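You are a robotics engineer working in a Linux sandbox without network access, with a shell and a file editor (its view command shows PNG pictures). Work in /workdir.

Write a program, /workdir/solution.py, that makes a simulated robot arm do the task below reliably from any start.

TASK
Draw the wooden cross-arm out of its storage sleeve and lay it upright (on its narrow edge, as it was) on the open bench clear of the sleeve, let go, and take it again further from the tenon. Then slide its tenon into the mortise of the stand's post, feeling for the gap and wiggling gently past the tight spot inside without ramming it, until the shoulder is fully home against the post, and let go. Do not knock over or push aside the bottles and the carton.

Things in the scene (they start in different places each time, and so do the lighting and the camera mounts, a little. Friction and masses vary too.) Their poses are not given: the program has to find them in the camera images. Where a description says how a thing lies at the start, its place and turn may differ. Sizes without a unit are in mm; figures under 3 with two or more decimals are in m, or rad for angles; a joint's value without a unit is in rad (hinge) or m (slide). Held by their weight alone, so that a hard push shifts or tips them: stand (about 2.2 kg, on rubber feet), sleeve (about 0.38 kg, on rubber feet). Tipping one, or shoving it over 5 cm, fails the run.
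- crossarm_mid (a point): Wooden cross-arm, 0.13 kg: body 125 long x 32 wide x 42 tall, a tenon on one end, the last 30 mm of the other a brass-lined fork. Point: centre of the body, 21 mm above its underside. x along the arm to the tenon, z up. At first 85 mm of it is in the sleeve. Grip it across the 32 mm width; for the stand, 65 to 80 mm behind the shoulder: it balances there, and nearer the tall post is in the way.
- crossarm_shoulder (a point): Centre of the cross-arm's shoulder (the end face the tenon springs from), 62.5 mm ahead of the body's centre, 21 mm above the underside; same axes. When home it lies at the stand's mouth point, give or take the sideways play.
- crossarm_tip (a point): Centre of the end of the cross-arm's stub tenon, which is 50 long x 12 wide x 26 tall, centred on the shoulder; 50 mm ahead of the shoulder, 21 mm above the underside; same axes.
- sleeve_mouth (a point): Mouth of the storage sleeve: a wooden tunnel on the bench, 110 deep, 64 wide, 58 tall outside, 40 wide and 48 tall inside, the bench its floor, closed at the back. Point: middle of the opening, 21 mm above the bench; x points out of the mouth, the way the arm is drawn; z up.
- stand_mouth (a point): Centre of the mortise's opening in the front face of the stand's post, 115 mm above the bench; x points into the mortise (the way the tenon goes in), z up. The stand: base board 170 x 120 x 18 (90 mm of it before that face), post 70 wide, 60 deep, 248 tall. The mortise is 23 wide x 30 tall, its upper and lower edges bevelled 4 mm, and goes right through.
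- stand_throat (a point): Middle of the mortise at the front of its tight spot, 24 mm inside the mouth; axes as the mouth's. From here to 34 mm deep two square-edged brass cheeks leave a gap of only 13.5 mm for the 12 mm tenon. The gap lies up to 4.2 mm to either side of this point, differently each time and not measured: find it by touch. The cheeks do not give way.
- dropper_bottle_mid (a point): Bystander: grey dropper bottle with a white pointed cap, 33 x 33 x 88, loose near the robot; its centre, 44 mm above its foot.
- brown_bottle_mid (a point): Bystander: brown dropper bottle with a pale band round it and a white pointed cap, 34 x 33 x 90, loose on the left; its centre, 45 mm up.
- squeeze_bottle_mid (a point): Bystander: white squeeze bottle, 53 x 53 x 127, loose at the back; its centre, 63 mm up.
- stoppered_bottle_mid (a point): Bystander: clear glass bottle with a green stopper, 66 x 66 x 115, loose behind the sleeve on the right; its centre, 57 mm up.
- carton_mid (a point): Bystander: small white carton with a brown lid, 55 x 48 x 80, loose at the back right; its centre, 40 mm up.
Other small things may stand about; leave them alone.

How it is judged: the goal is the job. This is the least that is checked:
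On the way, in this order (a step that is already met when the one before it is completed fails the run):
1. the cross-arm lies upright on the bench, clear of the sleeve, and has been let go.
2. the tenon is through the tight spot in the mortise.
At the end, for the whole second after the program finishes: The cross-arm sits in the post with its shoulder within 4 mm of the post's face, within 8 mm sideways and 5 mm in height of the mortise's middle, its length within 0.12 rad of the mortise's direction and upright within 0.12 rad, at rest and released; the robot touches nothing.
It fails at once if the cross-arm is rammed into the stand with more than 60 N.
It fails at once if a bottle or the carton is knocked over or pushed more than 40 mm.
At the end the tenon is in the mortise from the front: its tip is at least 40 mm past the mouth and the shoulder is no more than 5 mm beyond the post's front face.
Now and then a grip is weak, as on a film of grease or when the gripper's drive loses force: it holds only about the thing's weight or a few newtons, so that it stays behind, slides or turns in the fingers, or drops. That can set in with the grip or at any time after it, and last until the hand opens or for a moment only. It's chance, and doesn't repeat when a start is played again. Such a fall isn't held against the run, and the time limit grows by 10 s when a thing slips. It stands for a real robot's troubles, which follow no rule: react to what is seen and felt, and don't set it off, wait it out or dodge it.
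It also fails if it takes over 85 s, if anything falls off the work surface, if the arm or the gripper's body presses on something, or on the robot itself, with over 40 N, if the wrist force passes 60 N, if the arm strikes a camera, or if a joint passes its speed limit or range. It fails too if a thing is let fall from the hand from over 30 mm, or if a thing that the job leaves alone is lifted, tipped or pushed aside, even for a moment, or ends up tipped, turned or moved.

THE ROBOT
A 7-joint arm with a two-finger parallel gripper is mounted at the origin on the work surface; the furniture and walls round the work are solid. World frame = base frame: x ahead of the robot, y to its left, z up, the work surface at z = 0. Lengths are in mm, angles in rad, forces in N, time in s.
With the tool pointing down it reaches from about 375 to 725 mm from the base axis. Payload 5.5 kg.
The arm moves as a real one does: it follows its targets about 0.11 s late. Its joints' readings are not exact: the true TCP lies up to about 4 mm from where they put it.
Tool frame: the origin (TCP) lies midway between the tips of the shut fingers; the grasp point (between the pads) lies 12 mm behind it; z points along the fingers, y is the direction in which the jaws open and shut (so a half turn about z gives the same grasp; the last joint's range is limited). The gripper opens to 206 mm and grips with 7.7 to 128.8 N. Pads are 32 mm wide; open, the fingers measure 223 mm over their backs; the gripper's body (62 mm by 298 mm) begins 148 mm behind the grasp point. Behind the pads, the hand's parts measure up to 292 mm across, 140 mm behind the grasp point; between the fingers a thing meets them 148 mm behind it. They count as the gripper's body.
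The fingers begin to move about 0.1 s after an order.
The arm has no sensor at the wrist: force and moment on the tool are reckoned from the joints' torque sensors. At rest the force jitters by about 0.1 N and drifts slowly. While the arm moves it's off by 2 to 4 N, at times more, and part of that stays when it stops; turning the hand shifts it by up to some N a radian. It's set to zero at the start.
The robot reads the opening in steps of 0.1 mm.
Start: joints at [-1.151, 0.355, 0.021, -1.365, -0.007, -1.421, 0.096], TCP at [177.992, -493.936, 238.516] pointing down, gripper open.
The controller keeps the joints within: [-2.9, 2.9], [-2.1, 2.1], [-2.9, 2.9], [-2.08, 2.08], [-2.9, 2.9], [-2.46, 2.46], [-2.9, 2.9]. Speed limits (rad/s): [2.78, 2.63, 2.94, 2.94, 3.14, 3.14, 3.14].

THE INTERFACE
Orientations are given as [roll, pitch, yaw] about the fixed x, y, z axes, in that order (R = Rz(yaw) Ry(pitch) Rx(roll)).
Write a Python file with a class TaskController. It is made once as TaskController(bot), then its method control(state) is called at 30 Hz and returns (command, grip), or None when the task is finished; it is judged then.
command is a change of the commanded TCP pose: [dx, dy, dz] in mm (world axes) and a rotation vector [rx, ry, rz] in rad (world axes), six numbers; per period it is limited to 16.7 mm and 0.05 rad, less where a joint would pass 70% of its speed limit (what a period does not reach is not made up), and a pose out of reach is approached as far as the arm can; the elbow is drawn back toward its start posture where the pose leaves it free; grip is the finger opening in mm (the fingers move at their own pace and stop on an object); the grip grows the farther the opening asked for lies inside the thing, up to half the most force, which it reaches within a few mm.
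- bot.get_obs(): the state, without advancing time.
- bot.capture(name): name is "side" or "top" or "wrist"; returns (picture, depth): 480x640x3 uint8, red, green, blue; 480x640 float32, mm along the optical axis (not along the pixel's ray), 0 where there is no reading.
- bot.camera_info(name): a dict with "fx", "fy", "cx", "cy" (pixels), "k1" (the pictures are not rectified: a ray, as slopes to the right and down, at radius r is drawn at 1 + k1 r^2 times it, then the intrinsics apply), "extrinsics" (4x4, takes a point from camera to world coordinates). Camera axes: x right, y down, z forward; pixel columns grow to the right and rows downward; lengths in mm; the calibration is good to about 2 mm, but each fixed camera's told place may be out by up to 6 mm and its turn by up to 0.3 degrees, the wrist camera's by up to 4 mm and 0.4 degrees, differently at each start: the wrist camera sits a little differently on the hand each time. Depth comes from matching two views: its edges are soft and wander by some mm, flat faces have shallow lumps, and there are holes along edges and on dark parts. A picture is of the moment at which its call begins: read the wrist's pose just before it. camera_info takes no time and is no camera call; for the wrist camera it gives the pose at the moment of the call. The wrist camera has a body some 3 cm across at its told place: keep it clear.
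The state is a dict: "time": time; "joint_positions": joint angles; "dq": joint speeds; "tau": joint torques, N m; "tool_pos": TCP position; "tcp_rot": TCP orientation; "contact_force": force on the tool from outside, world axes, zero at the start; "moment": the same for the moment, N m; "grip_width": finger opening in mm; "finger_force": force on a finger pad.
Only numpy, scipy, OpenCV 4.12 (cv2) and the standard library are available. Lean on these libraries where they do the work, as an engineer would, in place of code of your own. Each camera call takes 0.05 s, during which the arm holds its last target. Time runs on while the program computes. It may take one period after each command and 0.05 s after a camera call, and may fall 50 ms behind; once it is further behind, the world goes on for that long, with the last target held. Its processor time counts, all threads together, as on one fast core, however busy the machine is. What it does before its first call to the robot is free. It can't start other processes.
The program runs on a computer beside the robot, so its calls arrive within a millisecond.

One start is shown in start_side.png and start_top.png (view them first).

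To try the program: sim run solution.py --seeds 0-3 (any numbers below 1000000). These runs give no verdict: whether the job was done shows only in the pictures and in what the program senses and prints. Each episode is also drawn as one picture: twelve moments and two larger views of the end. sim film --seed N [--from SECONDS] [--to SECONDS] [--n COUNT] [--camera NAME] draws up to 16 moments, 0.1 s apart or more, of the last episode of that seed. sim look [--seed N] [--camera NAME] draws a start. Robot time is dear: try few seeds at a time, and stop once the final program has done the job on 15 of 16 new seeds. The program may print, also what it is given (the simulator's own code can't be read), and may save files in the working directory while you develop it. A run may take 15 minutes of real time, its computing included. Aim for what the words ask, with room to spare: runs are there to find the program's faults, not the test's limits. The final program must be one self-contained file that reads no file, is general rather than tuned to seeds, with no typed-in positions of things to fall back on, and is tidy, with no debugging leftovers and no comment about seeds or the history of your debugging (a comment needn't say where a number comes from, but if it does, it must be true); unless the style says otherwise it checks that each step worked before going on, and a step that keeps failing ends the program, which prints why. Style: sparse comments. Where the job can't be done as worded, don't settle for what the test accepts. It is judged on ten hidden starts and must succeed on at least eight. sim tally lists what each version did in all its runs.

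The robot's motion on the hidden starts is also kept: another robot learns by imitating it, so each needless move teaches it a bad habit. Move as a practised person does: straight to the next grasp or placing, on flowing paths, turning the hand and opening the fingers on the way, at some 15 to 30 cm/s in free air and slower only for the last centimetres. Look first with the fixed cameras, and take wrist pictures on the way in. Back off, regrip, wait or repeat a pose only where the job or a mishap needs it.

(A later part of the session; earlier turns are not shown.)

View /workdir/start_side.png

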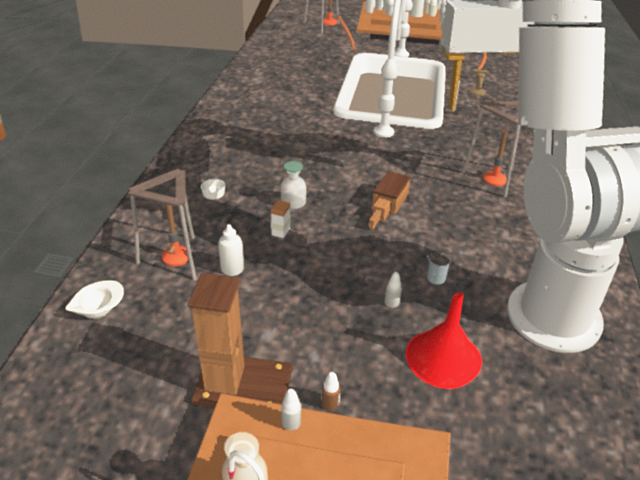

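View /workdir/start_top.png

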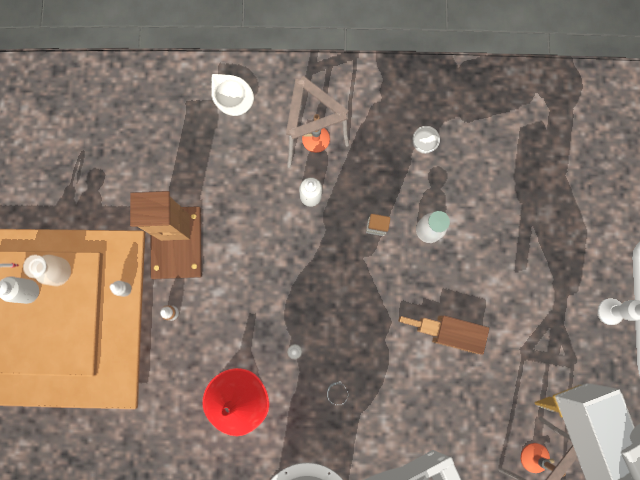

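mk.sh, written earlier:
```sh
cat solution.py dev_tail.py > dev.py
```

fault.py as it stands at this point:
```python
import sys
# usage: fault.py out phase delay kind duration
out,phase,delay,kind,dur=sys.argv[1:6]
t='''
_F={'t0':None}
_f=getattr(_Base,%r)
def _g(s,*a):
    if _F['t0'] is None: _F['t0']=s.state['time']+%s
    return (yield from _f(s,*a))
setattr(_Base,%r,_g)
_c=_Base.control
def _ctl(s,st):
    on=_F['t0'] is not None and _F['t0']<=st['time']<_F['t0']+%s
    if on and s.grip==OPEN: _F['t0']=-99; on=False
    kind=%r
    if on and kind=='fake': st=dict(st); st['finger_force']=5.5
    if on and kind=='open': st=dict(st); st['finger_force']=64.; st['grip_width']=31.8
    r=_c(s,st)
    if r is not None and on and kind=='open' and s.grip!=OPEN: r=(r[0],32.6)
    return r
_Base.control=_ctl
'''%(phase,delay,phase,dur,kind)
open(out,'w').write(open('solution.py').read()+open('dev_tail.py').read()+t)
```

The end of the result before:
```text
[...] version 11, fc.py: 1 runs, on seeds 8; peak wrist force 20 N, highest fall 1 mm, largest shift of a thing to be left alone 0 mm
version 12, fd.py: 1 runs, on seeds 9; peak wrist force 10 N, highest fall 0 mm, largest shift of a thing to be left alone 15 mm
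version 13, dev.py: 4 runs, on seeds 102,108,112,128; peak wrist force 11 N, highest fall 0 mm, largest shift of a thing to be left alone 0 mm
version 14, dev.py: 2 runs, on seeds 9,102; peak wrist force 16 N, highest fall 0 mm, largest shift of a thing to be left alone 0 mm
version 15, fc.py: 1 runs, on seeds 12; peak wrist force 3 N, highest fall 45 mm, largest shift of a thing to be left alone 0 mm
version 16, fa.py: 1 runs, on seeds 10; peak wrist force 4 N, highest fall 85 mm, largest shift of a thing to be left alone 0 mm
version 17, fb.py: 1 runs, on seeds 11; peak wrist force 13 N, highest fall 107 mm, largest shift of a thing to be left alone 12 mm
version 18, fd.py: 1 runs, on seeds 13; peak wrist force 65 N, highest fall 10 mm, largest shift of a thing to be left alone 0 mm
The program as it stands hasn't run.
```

```bash
cd /workdir && sh mk.sh && sim run dev.py --seeds 11,12 | tee out.txt
```

```text
seed 11: ran (21.62 s, 0.15 s of it while the program computed)
  peaks (forces smoothed over 0.04 s; joint_speed as a share of its limit): {'wrist_N': 6.88, 'joint_speed': 0.39}
  printed:
      > take (14.0,) t=0.10 ih None tip [  -5.58 -513.29  -94.      0.      1.27]
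            peak 4.5
      > draw () t=3.55 ih [14.3   4.25  0.  ] tip [  -2.66 -507.11  -97.21   -0.      1.26]
            peak 1.9
      > take (72.0,) t=4.98 ih None tip [  33.95 -386.41  -96.05    0.      1.27]
            peak 3.0
      > carry () t=6.00 ih [74.36  7.34  0.  ] tip [  34.5  -386.59  -96.05    0.      1.26]
    Recovering: the grip is weak.
      > recover () t=6.52 ih [74.63  7.31  0.  ] tip [  36.67 -380.1   -49.29   -0.      1.24]
      > put_down () t=6.52 ih [74.63  7.31  0.  ] tip [  36.67 -380.1   -49.29   -0.      1.24]
            peak 4.8
            peak 2.1
      > take (72.0,) t=7.72 ih None tip [  31.91 -374.03  -95.76   -0.      1.23]
            peak 1.0
      > carry () t=8.20 ih [71.76  6.62 -0.  ] tip [  33.1  -374.46  -95.76   -0.      1.23]
            peak 4.3
      > enter () t=11.50 ih [71.85  6.5   0.  ] tip [-20.57  -0.46   1.5    0.     0.  ]
            peak 1.5
      > slide_home () t=13.35 ih [71.85  6.5   0.  ] tip [19.61  0.2   0.42 -0.    0.  ]
            peak 4.6
      > ease_down () t=18.25 ih [71.85  6.5   0.  ] tip [48.84  2.54  0.06  0.    0.  ]
            peak 5.0
      > leave () t=19.22 ih [71.36 12.04 -0.09] tip [46.92  2.54  2.   -0.09  0.  ]
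    final 113 -4.0840902591544666 1.139003887186843 -2.1547362243786052 -0.09984234629612376 0.009509082205088504
            peak 5.7
    Done: the cross-arm is home in the post.
    /workdir/data/run_1799220509003.pkl end 20.2167
seed 12: ran (23.02 s, 0.17 s of it while the program computed)
  peaks (forces smoothed over 0.04 s; joint_speed as a share of its limit): {'wrist_N': 8.15, 'joint_speed': 0.48}
  printed:
      > take (14.0,) t=0.14 ih None tip [-105.02 -328.84  -94.      0.      1.41]
            peak 4.5
      > draw () t=3.89 ih [14.29 11.35 -0.  ] tip [-100.22 -335.26  -89.91   -0.      1.34]
            peak 2.7
      > take (72.0,) t=5.31 ih None tip [ -72.42 -212.64  -90.     -0.      1.35]
            peak 3.2
      > carry () t=6.36 ih [74.21 14.04  0.  ] tip [ -72.69 -212.58  -90.     -0.      1.35]
            peak 3.6
      > enter () t=9.09 ih [74.05  8.07  0.05] tip [-20.09   0.02   1.12   0.     0.  ]
            peak 1.4
      > slide_home () t=10.91 ih [74.05  8.07  0.05] tip [19.65 -0.4   0.55 -0.    0.  ]
            peak 6.7
      > ease_down () t=19.56 ih [74.05  8.07  0.05] tip [48.84 -3.17  0.11  0.   -0.  ]
            peak 4.7
      > leave () t=20.59 ih [73.89 14.   -0.04] tip [46.93 -3.17  2.   -0.09 -0.  ]
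    final 105 -3.3991752850405192 -4.110485187133233 -3.0370041846505442 -0.10093924220266337 0.014991630090232189
            peak 5.2
    Done: the cross-arm is home in the post.
    /workdir/data/run_1799220496330.pkl end 21.5917
seed 11 drawn, picture: /workdir/pics/film_35_11.png
seed 12 drawn, picture: /workdir/pics/film_35_12.png
2 run
```

View /workdir/pics/film_35_11.png

```bash
cd /workdir && tail -5 out.txt; cat pl.py ph.py; sim tally | tail -3
```

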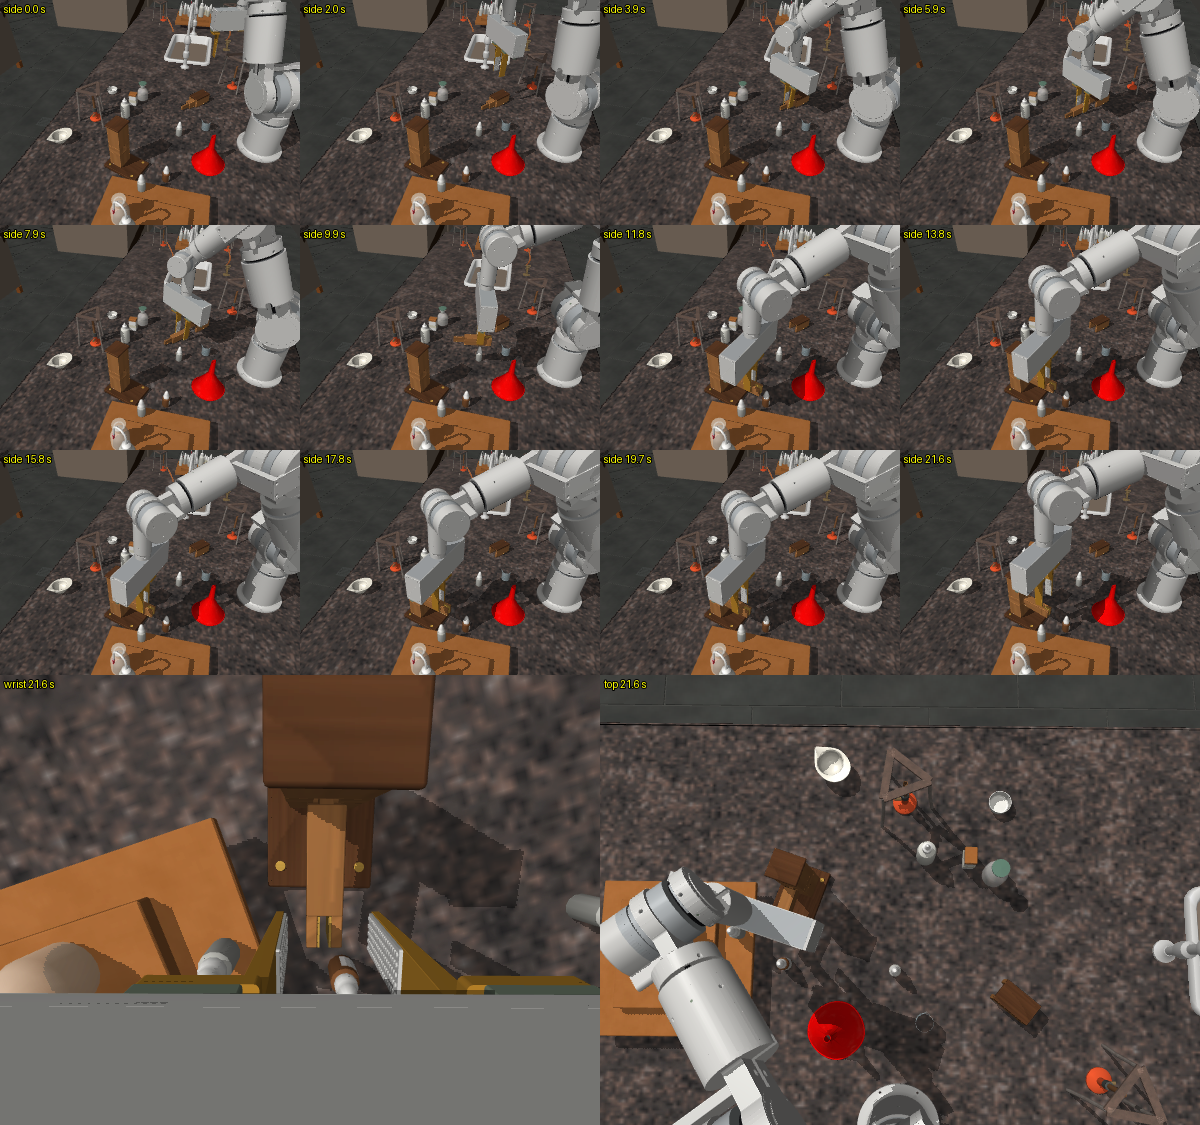

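```text
    Done: the cross-arm is home in the post.
    /workdir/data/run_1799220496330.pkl end 21.5917
seed 11 drawn, picture: /workdir/pics/film_35_11.png
seed 12 drawn, picture: /workdir/pics/film_35_12.png
2 run
import sys
from tools import *
from part1 import frame,FLIP,between,vector
fn=sys.argv[1] if len(sys.argv[1])>4 else sorted(glob.glob('data/run_*'))[int(sys.argv[1])]
log,pics=pickle.load(open(fn,'rb'))
t0,t1=float(sys.argv[2]),float(sys.argv[3])
S,IH=log[0][3],log[0][4]
log=[l for l in log if t0<=l[0]['time']<=t1]
S,IH=log[0][3],log[0][4]
g=lambda k:np.array([l[0][k] for l in log])
t=g('time');C=np.array([l[1] for l in log]);P=g('tool_pos')
Hs=[frame(*l[0]['tool_pos'],*l[0]['tcp_rot'])@FLIP for l in log]
F=np.array([H[:3,:3].T@l[0]['contact_force'] for H,l in zip(Hs,log)]);M=np.array([H[:3,:3].T@l[0]['moment'] for H,l in zip(Hs,log)])
E=np.array([H[:3,:3].T@(H[:3,3]-c[:3]) for H,c in zip(Hs,C)])
if len(sys.argv)>4:
    tip=np.array([vector(between(S,H@IH@frame(50))) for H in Hs]); ctip=np.array([vector(between(S,frame(*c)@IH@frame(50))) for c in C])
    plot(t,[('tip x meas,cmd',np.c_[tip[:,0],ctip[:,0]]),('tip y,z meas; cmd y,z',np.c_[tip[:,1:3],ctip[:,1:3]]),('err',E),('yaw meas,cmd; pitch',np.c_[tip[:,5],ctip[:,5],tip[:,4]]),('F',F-F[0]),('M',M-M[0]),('grip',np.c_[g('grip_width'),g('finger_force')])],h=240)
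else:
    plot(t,[('z meas,cmd',np.clip(np.c_[P[:,2],C[:,2]],0,25)),('z',np.c_[P[:,2],C[:,2]]),('speed',np.r_[0,np.linalg.norm(np.diff(P,axis=0),axis=1)/np.diff(t)]),('err',np.clip(E,-8,8)),('F',F),('M',M),('grip',np.c_[np.minimum(g('grip_width'),70),g('finger_force')]),('dt',np.r_[1/30,np.diff(t)])],h=200)
import re,sys,subprocess
txt=open('out.txt').read().split('\nseed ')
k=int(sys.argv[1]); t=txt[k]
f=re.search(r'/workdir/data/run\S+',t)[0]
g=lambda n:re.findall(r'> %s .*? t=([\d.]+)'%n,t)[-1]
subprocess.run(['python3','pl.py',f,g(sys.argv[2]),str(float(g(sys.argv[3]))+.2),'i'])
version 18, fd.py: 1 runs, on seeds 13; peak wrist force 65 N, highest fall 10 mm, largest shift of a thing to be left alone 0 mm
version 19, dev.py: 2 runs, on seeds 11-12; peak wrist force 8 N, highest fall 0 mm, largest shift of a thing to be left alone 0 mm
The program as it stands hasn't run.
```

```bash
cd /workdir && python3 pl.py /workdir/data/run_1799220496330.pkl 10.5 21.6 i && cp m.png m3.png && python3 pl.py /workdir/data/run_1799220496330.pkl 3 9.5
```

View /workdir/m3.png

View /workdir/m.png

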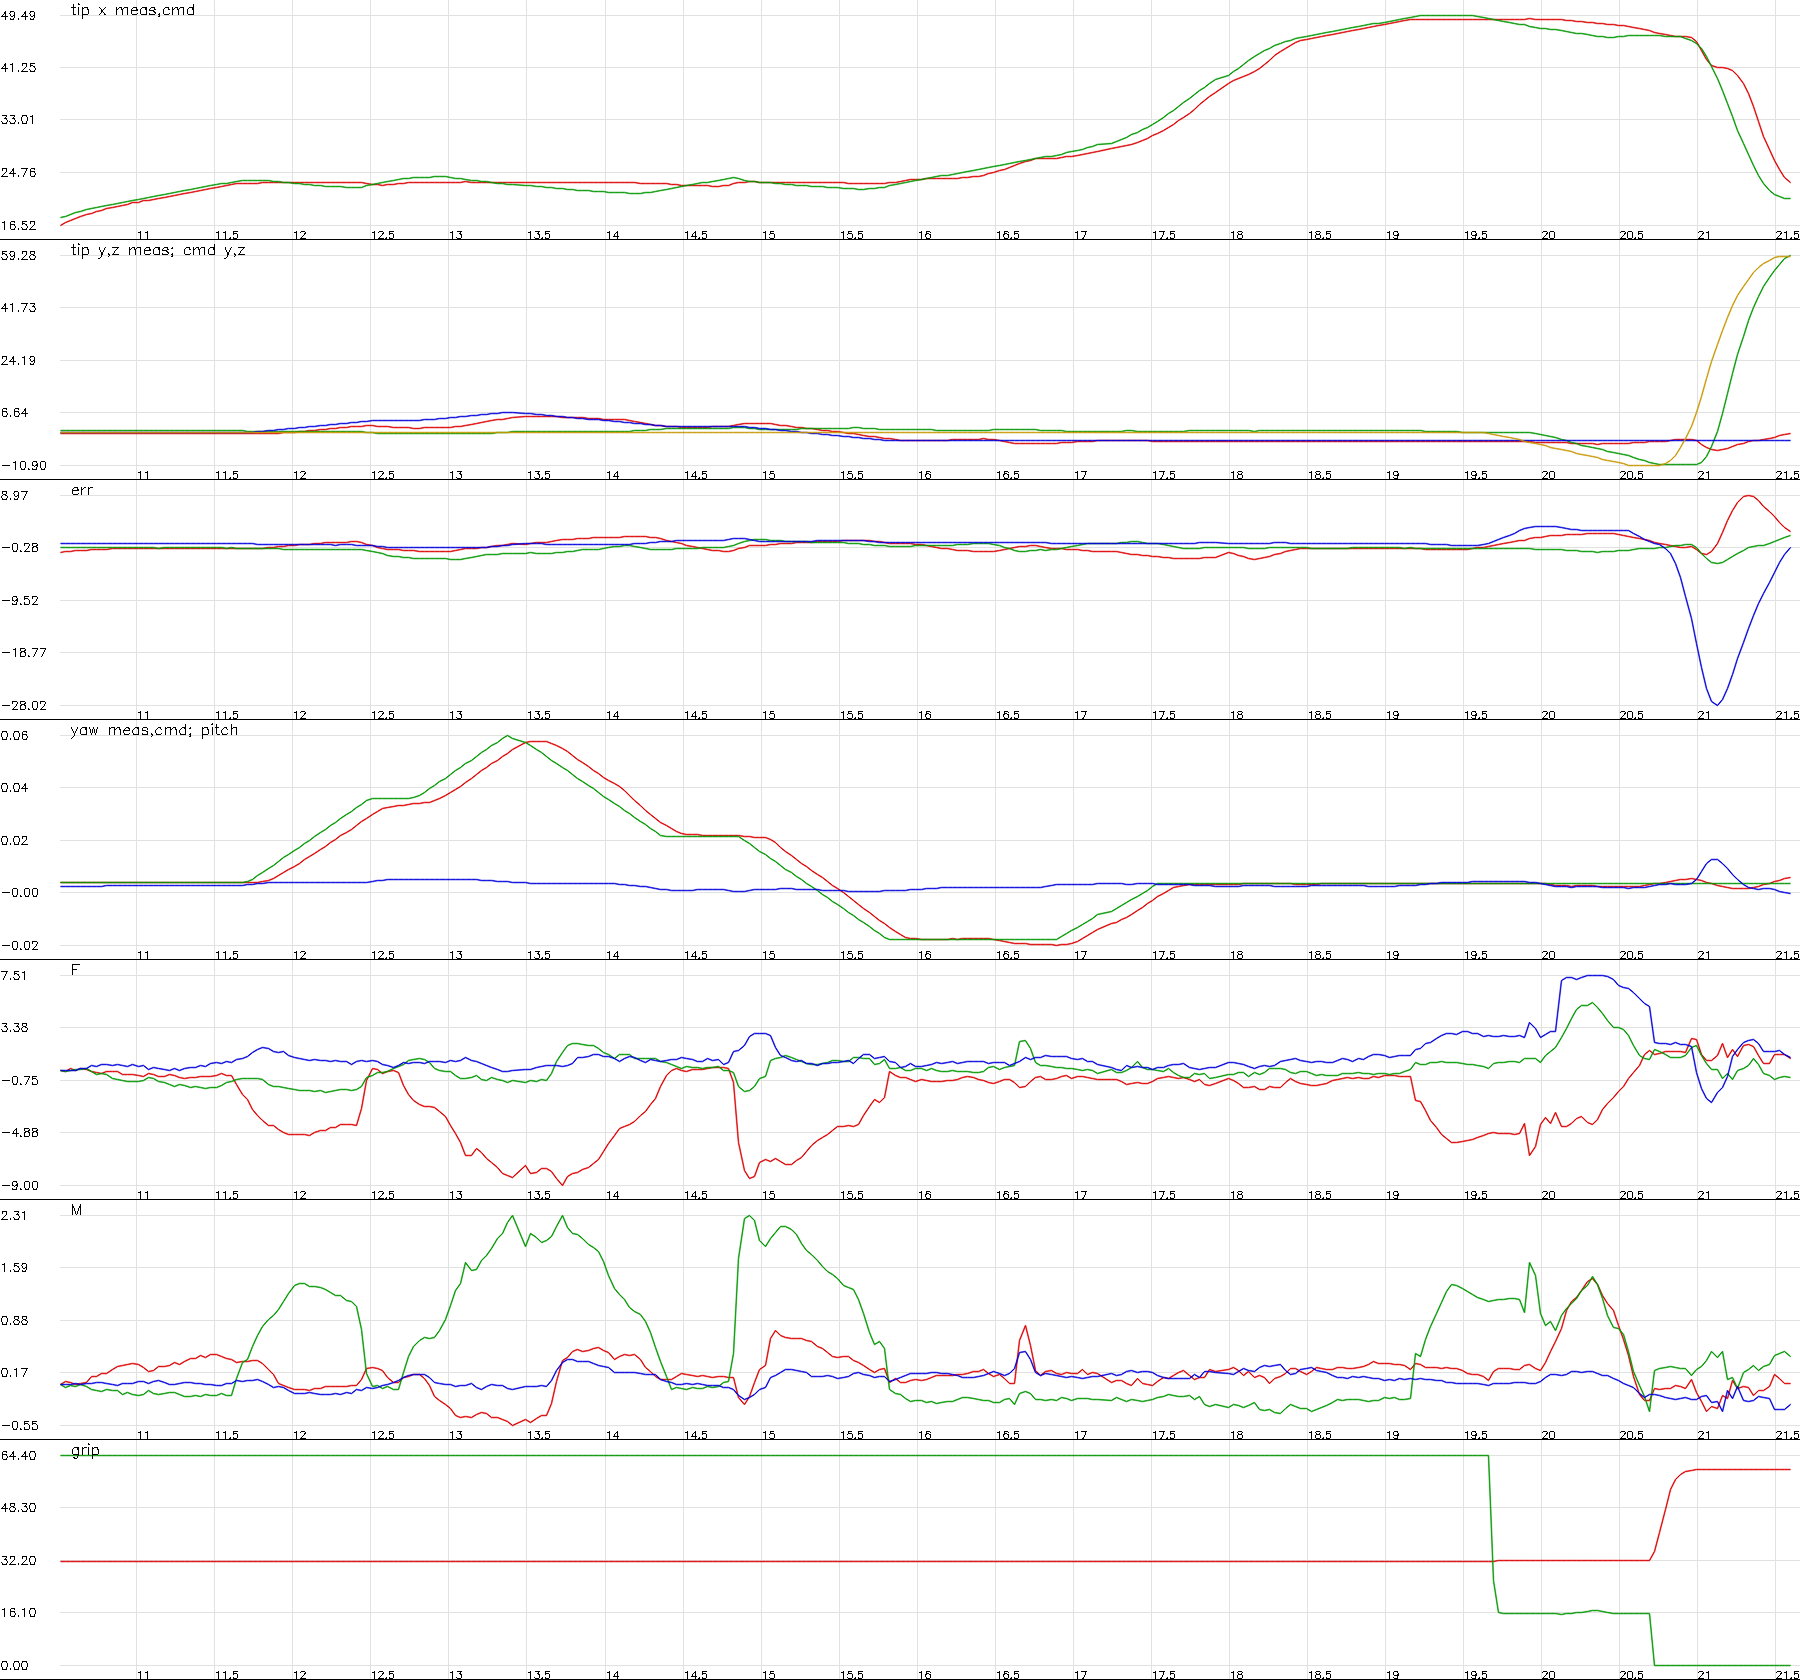

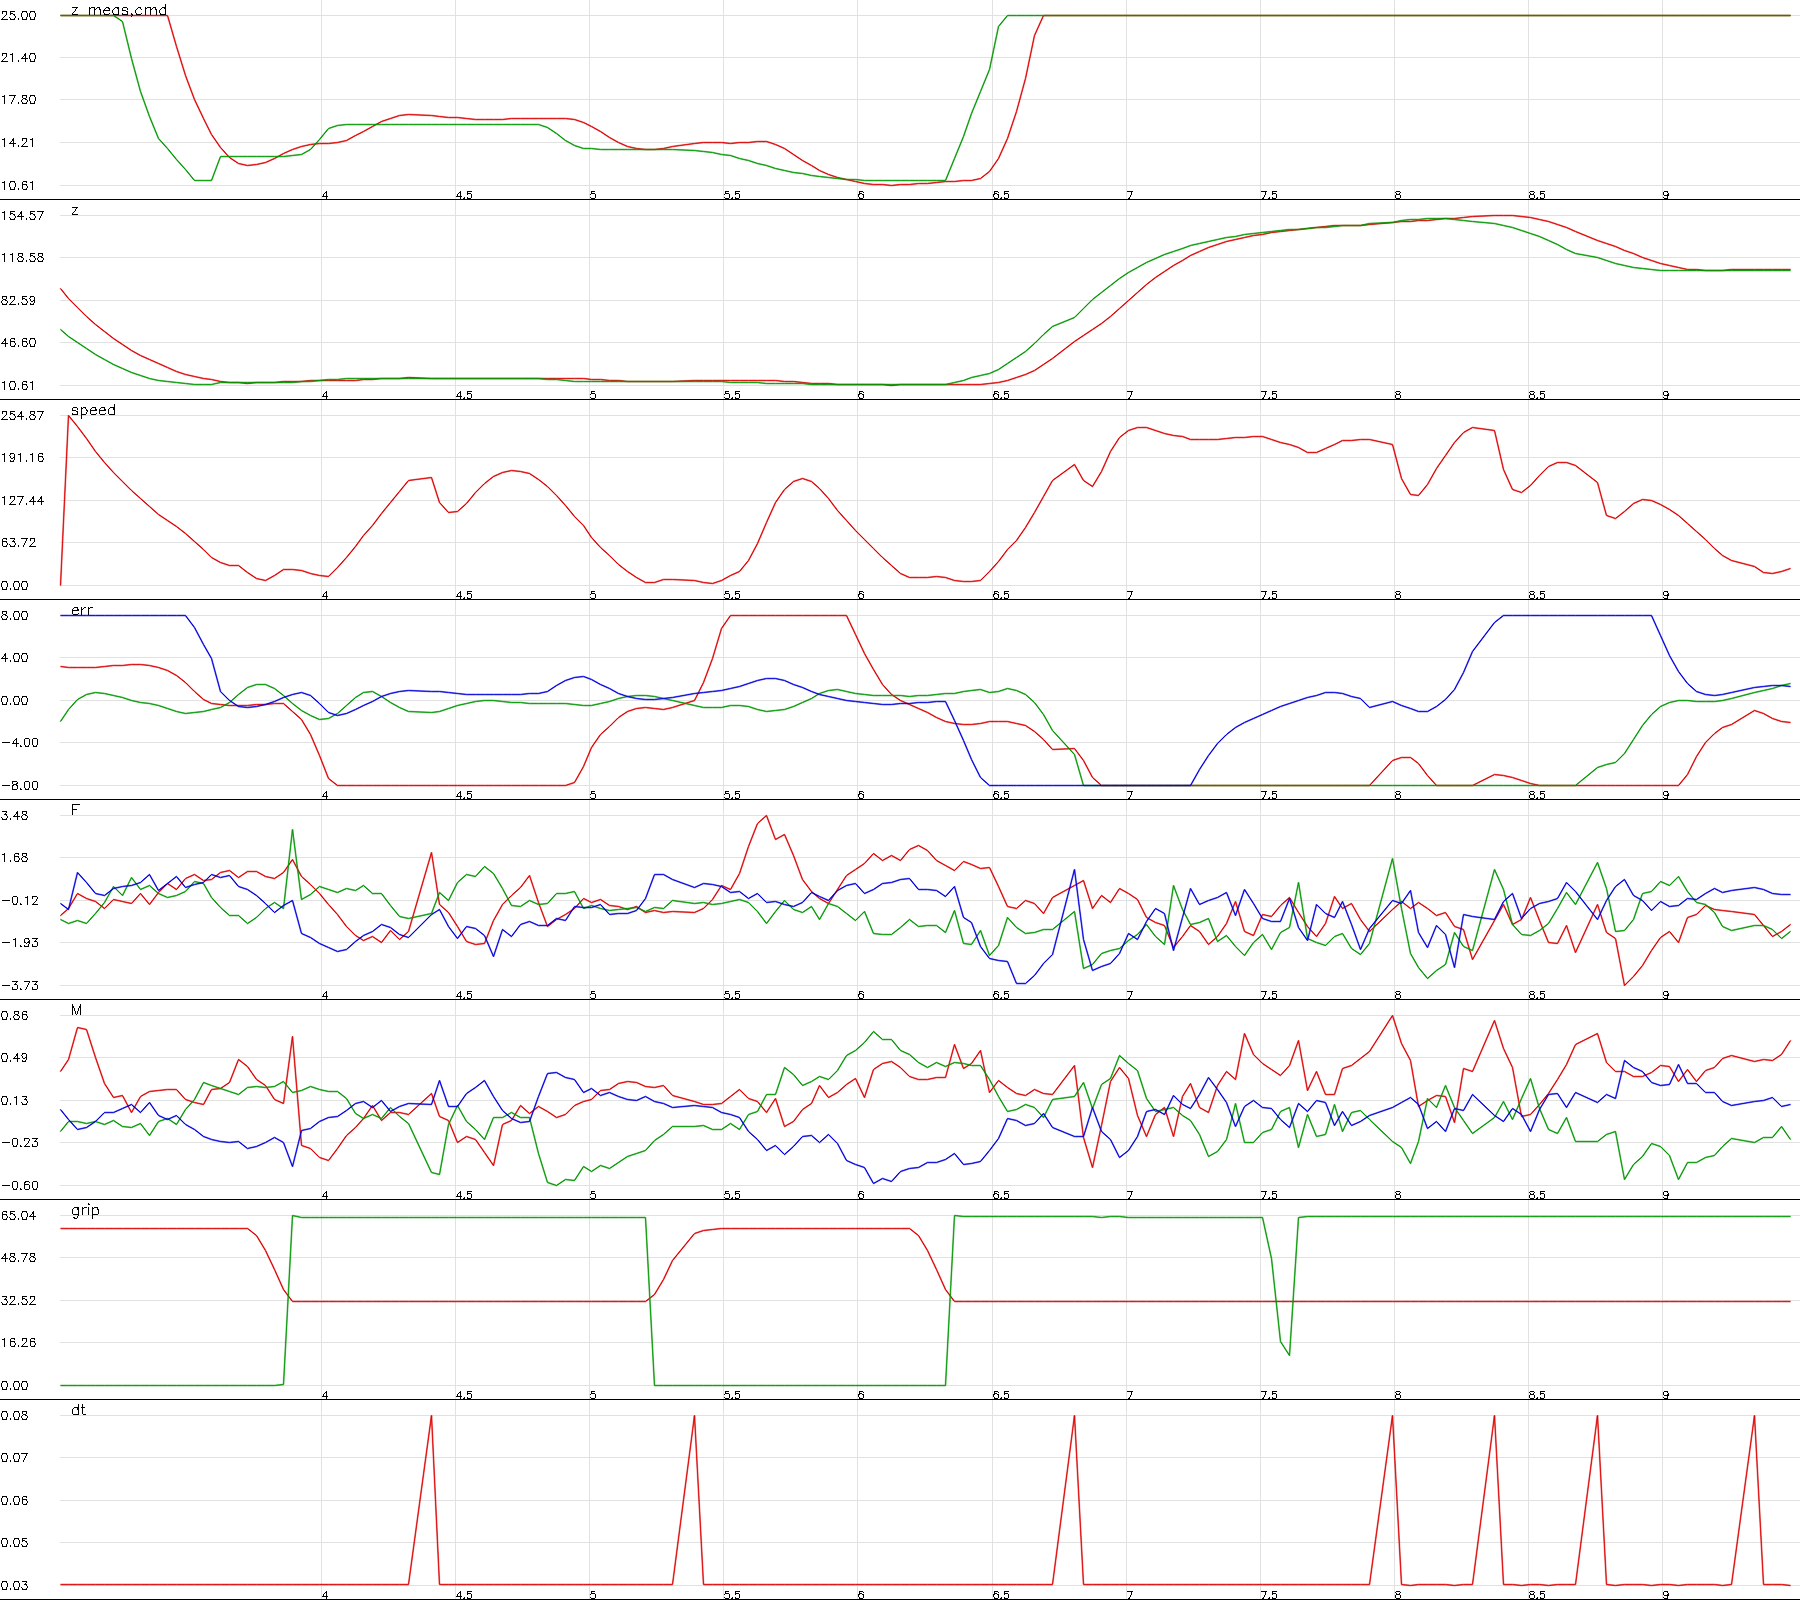

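```bash
cd /workdir && python3 fault.py fd.py slide_home 0.7 open 0.3; sim run fd.py --seeds 13 | tee out.txt
```

```bash
cd /workdir && python3 - <<'E'
# weak grip once the tip is deep in the mortise
t=open('solution.py').read()+open('dev_tail.py').read()+'''
_F={'on':0}
_c=_Base.control
def _ctl(s,st):
    if _F['on']==0 and s.in_hand is not None and s.in_mortise() and s.tip()[0]>36: _F['on']=1
    if _F['on']==1 and s.grip==OPEN: _F['on']=2
    if _F['on']==1: st=dict(st); st['finger_force']=5.5
    return _c(s,st)
_Base.control=_ctl
'''
open('fe.py','w').write(t)
E
sim run fe.py --seeds 14 | tee out2.txt
```

```text
seed 13: ran (34.63 s, 0.42 s of it while the program computed)
  peaks (forces smoothed over 0.04 s; joint_speed as a share of its limit): {'wrist_N': 11.65, 'joint_speed': 0.44}
  printed:
      > take (14.0,) t=0.24 ih None tip [ -61.66 -316.15  -94.      0.      1.44]
            peak 3.6
      > draw () t=4.29 ih [14.24  8.43 -0.  ] tip [ -70.23 -318.97  -92.28   -0.01    1.46]
            peak 19.4
      > take (72.0,) t=5.67 ih None tip [ -56.62 -195.75  -91.72   -0.      1.46]
            peak 3.6
      > carry () t=6.72 ih [74.63 11.47 -0.  ] tip [ -56.51 -195.77  -91.72   -0.      1.45]
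            peak 4.8
      > enter () t=9.59 ih [75.24 11.86 -0.  ] tip [-19.48  -0.36   1.94  -0.     0.  ]
            peak 1.2
      > slide_home () t=11.38 ih [75.24 11.86 -0.  ] tip [19.52 -0.39  0.53 -0.    0.  ]
    Recovering: the cross-arm left the fingers.
      > recover () t=12.54 ih [75.24 11.86 -0.  ] tip [24.89 -0.38  0.58 -0.    0.  ]
      > search () t=12.78 ih None tip [24.89 -0.38  0.58 -0.    0.  ]
            peak 2.9
            peak 0.0
      > take (40,) t=13.71 ih None tip [ -4.43  -0.77 -56.14  -0.22   0.  ]
            peak 4.6
      > carry () t=15.53 ih [35.48 17.74 -0.22] tip [ -4.78  -2.34 -56.12  -0.22   0.  ]
    Recovering: the cross-arm sits badly in the fingers.
      > recover () t=15.89 ih [34.97 18.37 -0.22] tip [ -9.02  -4.67 -33.86  -0.22  -0.01]
      > put_down () t=15.89 ih [34.97 18.37 -0.22] tip [ -9.02  -4.67 -33.86  -0.22  -0.01]
            peak 4.2
            peak 2.4
      > take (72.0,) t=17.64 ih None tip [ -59.66 -100.87  -93.41    0.     -0.02]
            peak 2.7
      > carry () t=18.79 ih [72.   12.37  0.  ] tip [ -59.69 -102.12  -93.41    0.     -0.02]
            peak 5.4
      > enter () t=20.86 ih [71.34 11.85  0.  ] tip [-21.39  -3.69  -1.03   0.    -0.  ]
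            peak 1.2
      > slide_home () t=22.68 ih [71.34 11.85  0.  ] tip [19.67 -0.42  0.49 -0.   -0.  ]
            peak 5.5
      > ease_down () t=31.26 ih [71.34 11.85  0.  ] tip [48.53 -3.08 -0.42  0.   -0.  ]
            peak 4.2
      > leave () t=32.19 ih [70.75 17.61 -0.09] tip [46.6  -3.08  2.   -0.09 -0.  ]
    final 104 -2.7821122085102883 -4.822238033471416 -2.687914469543408 -0.09393343231897555 0.012047857946273055
            peak 7.3
    Done: the cross-arm is home in the post.
    /workdir/data/run_1799220800748.pkl end 33.1917
seed 13 drawn, picture: /workdir/pics/film_36_13.png
1 run
```

```text
seed 14: ran (23.09 s, 0.31 s of it while the program computed)
  peaks (forces smoothed over 0.04 s; joint_speed as a share of its limit): {'wrist_N': 19.24, 'joint_speed': 0.31}
  printed:
      > take (14.0,) t=0.25 ih None tip [ -62.19 -137.82  -94.      0.      1.34]
            peak 4.5
      > draw () t=4.53 ih [14.17  7.74 -0.  ] tip [ -54.11 -149.35  -93.33   -0.      1.24]
            peak 19.7
      > take (72.0,) t=6.89 ih None tip [ 28.72 -97.33 -93.22   0.     0.47]
            peak 7.0
      > carry () t=7.94 ih [71.83  9.86  0.  ] tip [ 28.89 -97.66 -93.22   0.     0.47]
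            peak 5.4
      > enter () t=10.07 ih [71.84  9.87  0.  ] tip [-18.69  -3.1    4.42  -0.    -0.  ]
            peak 1.5
      > slide_home () t=11.89 ih [71.84  9.87  0.  ] tip [19.54 -0.36  0.56 -0.    0.  ]
    Recovering: the grip is weak.
      > recover () t=15.29 ih [71.84  9.87  0.  ] tip [40.95  2.69  0.48  0.    0.  ]
      > put_down () t=15.29 ih [71.84  9.87  0.  ] tip [40.95  2.69  0.48  0.    0.  ]
      > ease_down () t=15.29 ih [71.01 10.06  0.  ] tip [40.12  2.32  0.71 -0.    0.  ]
            peak 7.7
            peak 0.0
            peak 8.8
      > take (72.0,) t=17.01 ih None tip [37.73  2.2   1.96 -0.1  -0.01]
            peak 5.3
      > level () t=17.93 ih [71.82  9.84  0.  ] tip [37.72  1.62  1.96 -0.1  -0.01]
            peak 9.9
      > enter () t=19.18 ih [78.13  9.55  0.  ] tip [47.51  0.53 -1.55 -0.   -0.01]
            peak 0.0
      > slide_home () t=19.18 ih [78.13  9.55  0.  ] tip [47.51  0.53 -1.55 -0.   -0.01]
            peak 6.1
      > ease_down () t=19.88 ih [78.13  9.55  0.  ] tip [47.96  0.66 -1.97  0.   -0.  ]
            peak 4.7
      > leave () t=20.74 ih [77.89 16.07 -0.09] tip [46.    0.66  2.   -0.09 -0.  ]
    final 111 -2.7025376383568203 0.44159154553873103 -2.823844591924245 -0.09556485540513826 -0.004012129018978072
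            peak 4.7
    Done: the cross-arm is home in the post.
    /workdir/data/run_1799220894024.pkl end 21.7417
seed 14 drawn, picture: /workdir/pics/film_37_14.png
1 run
```

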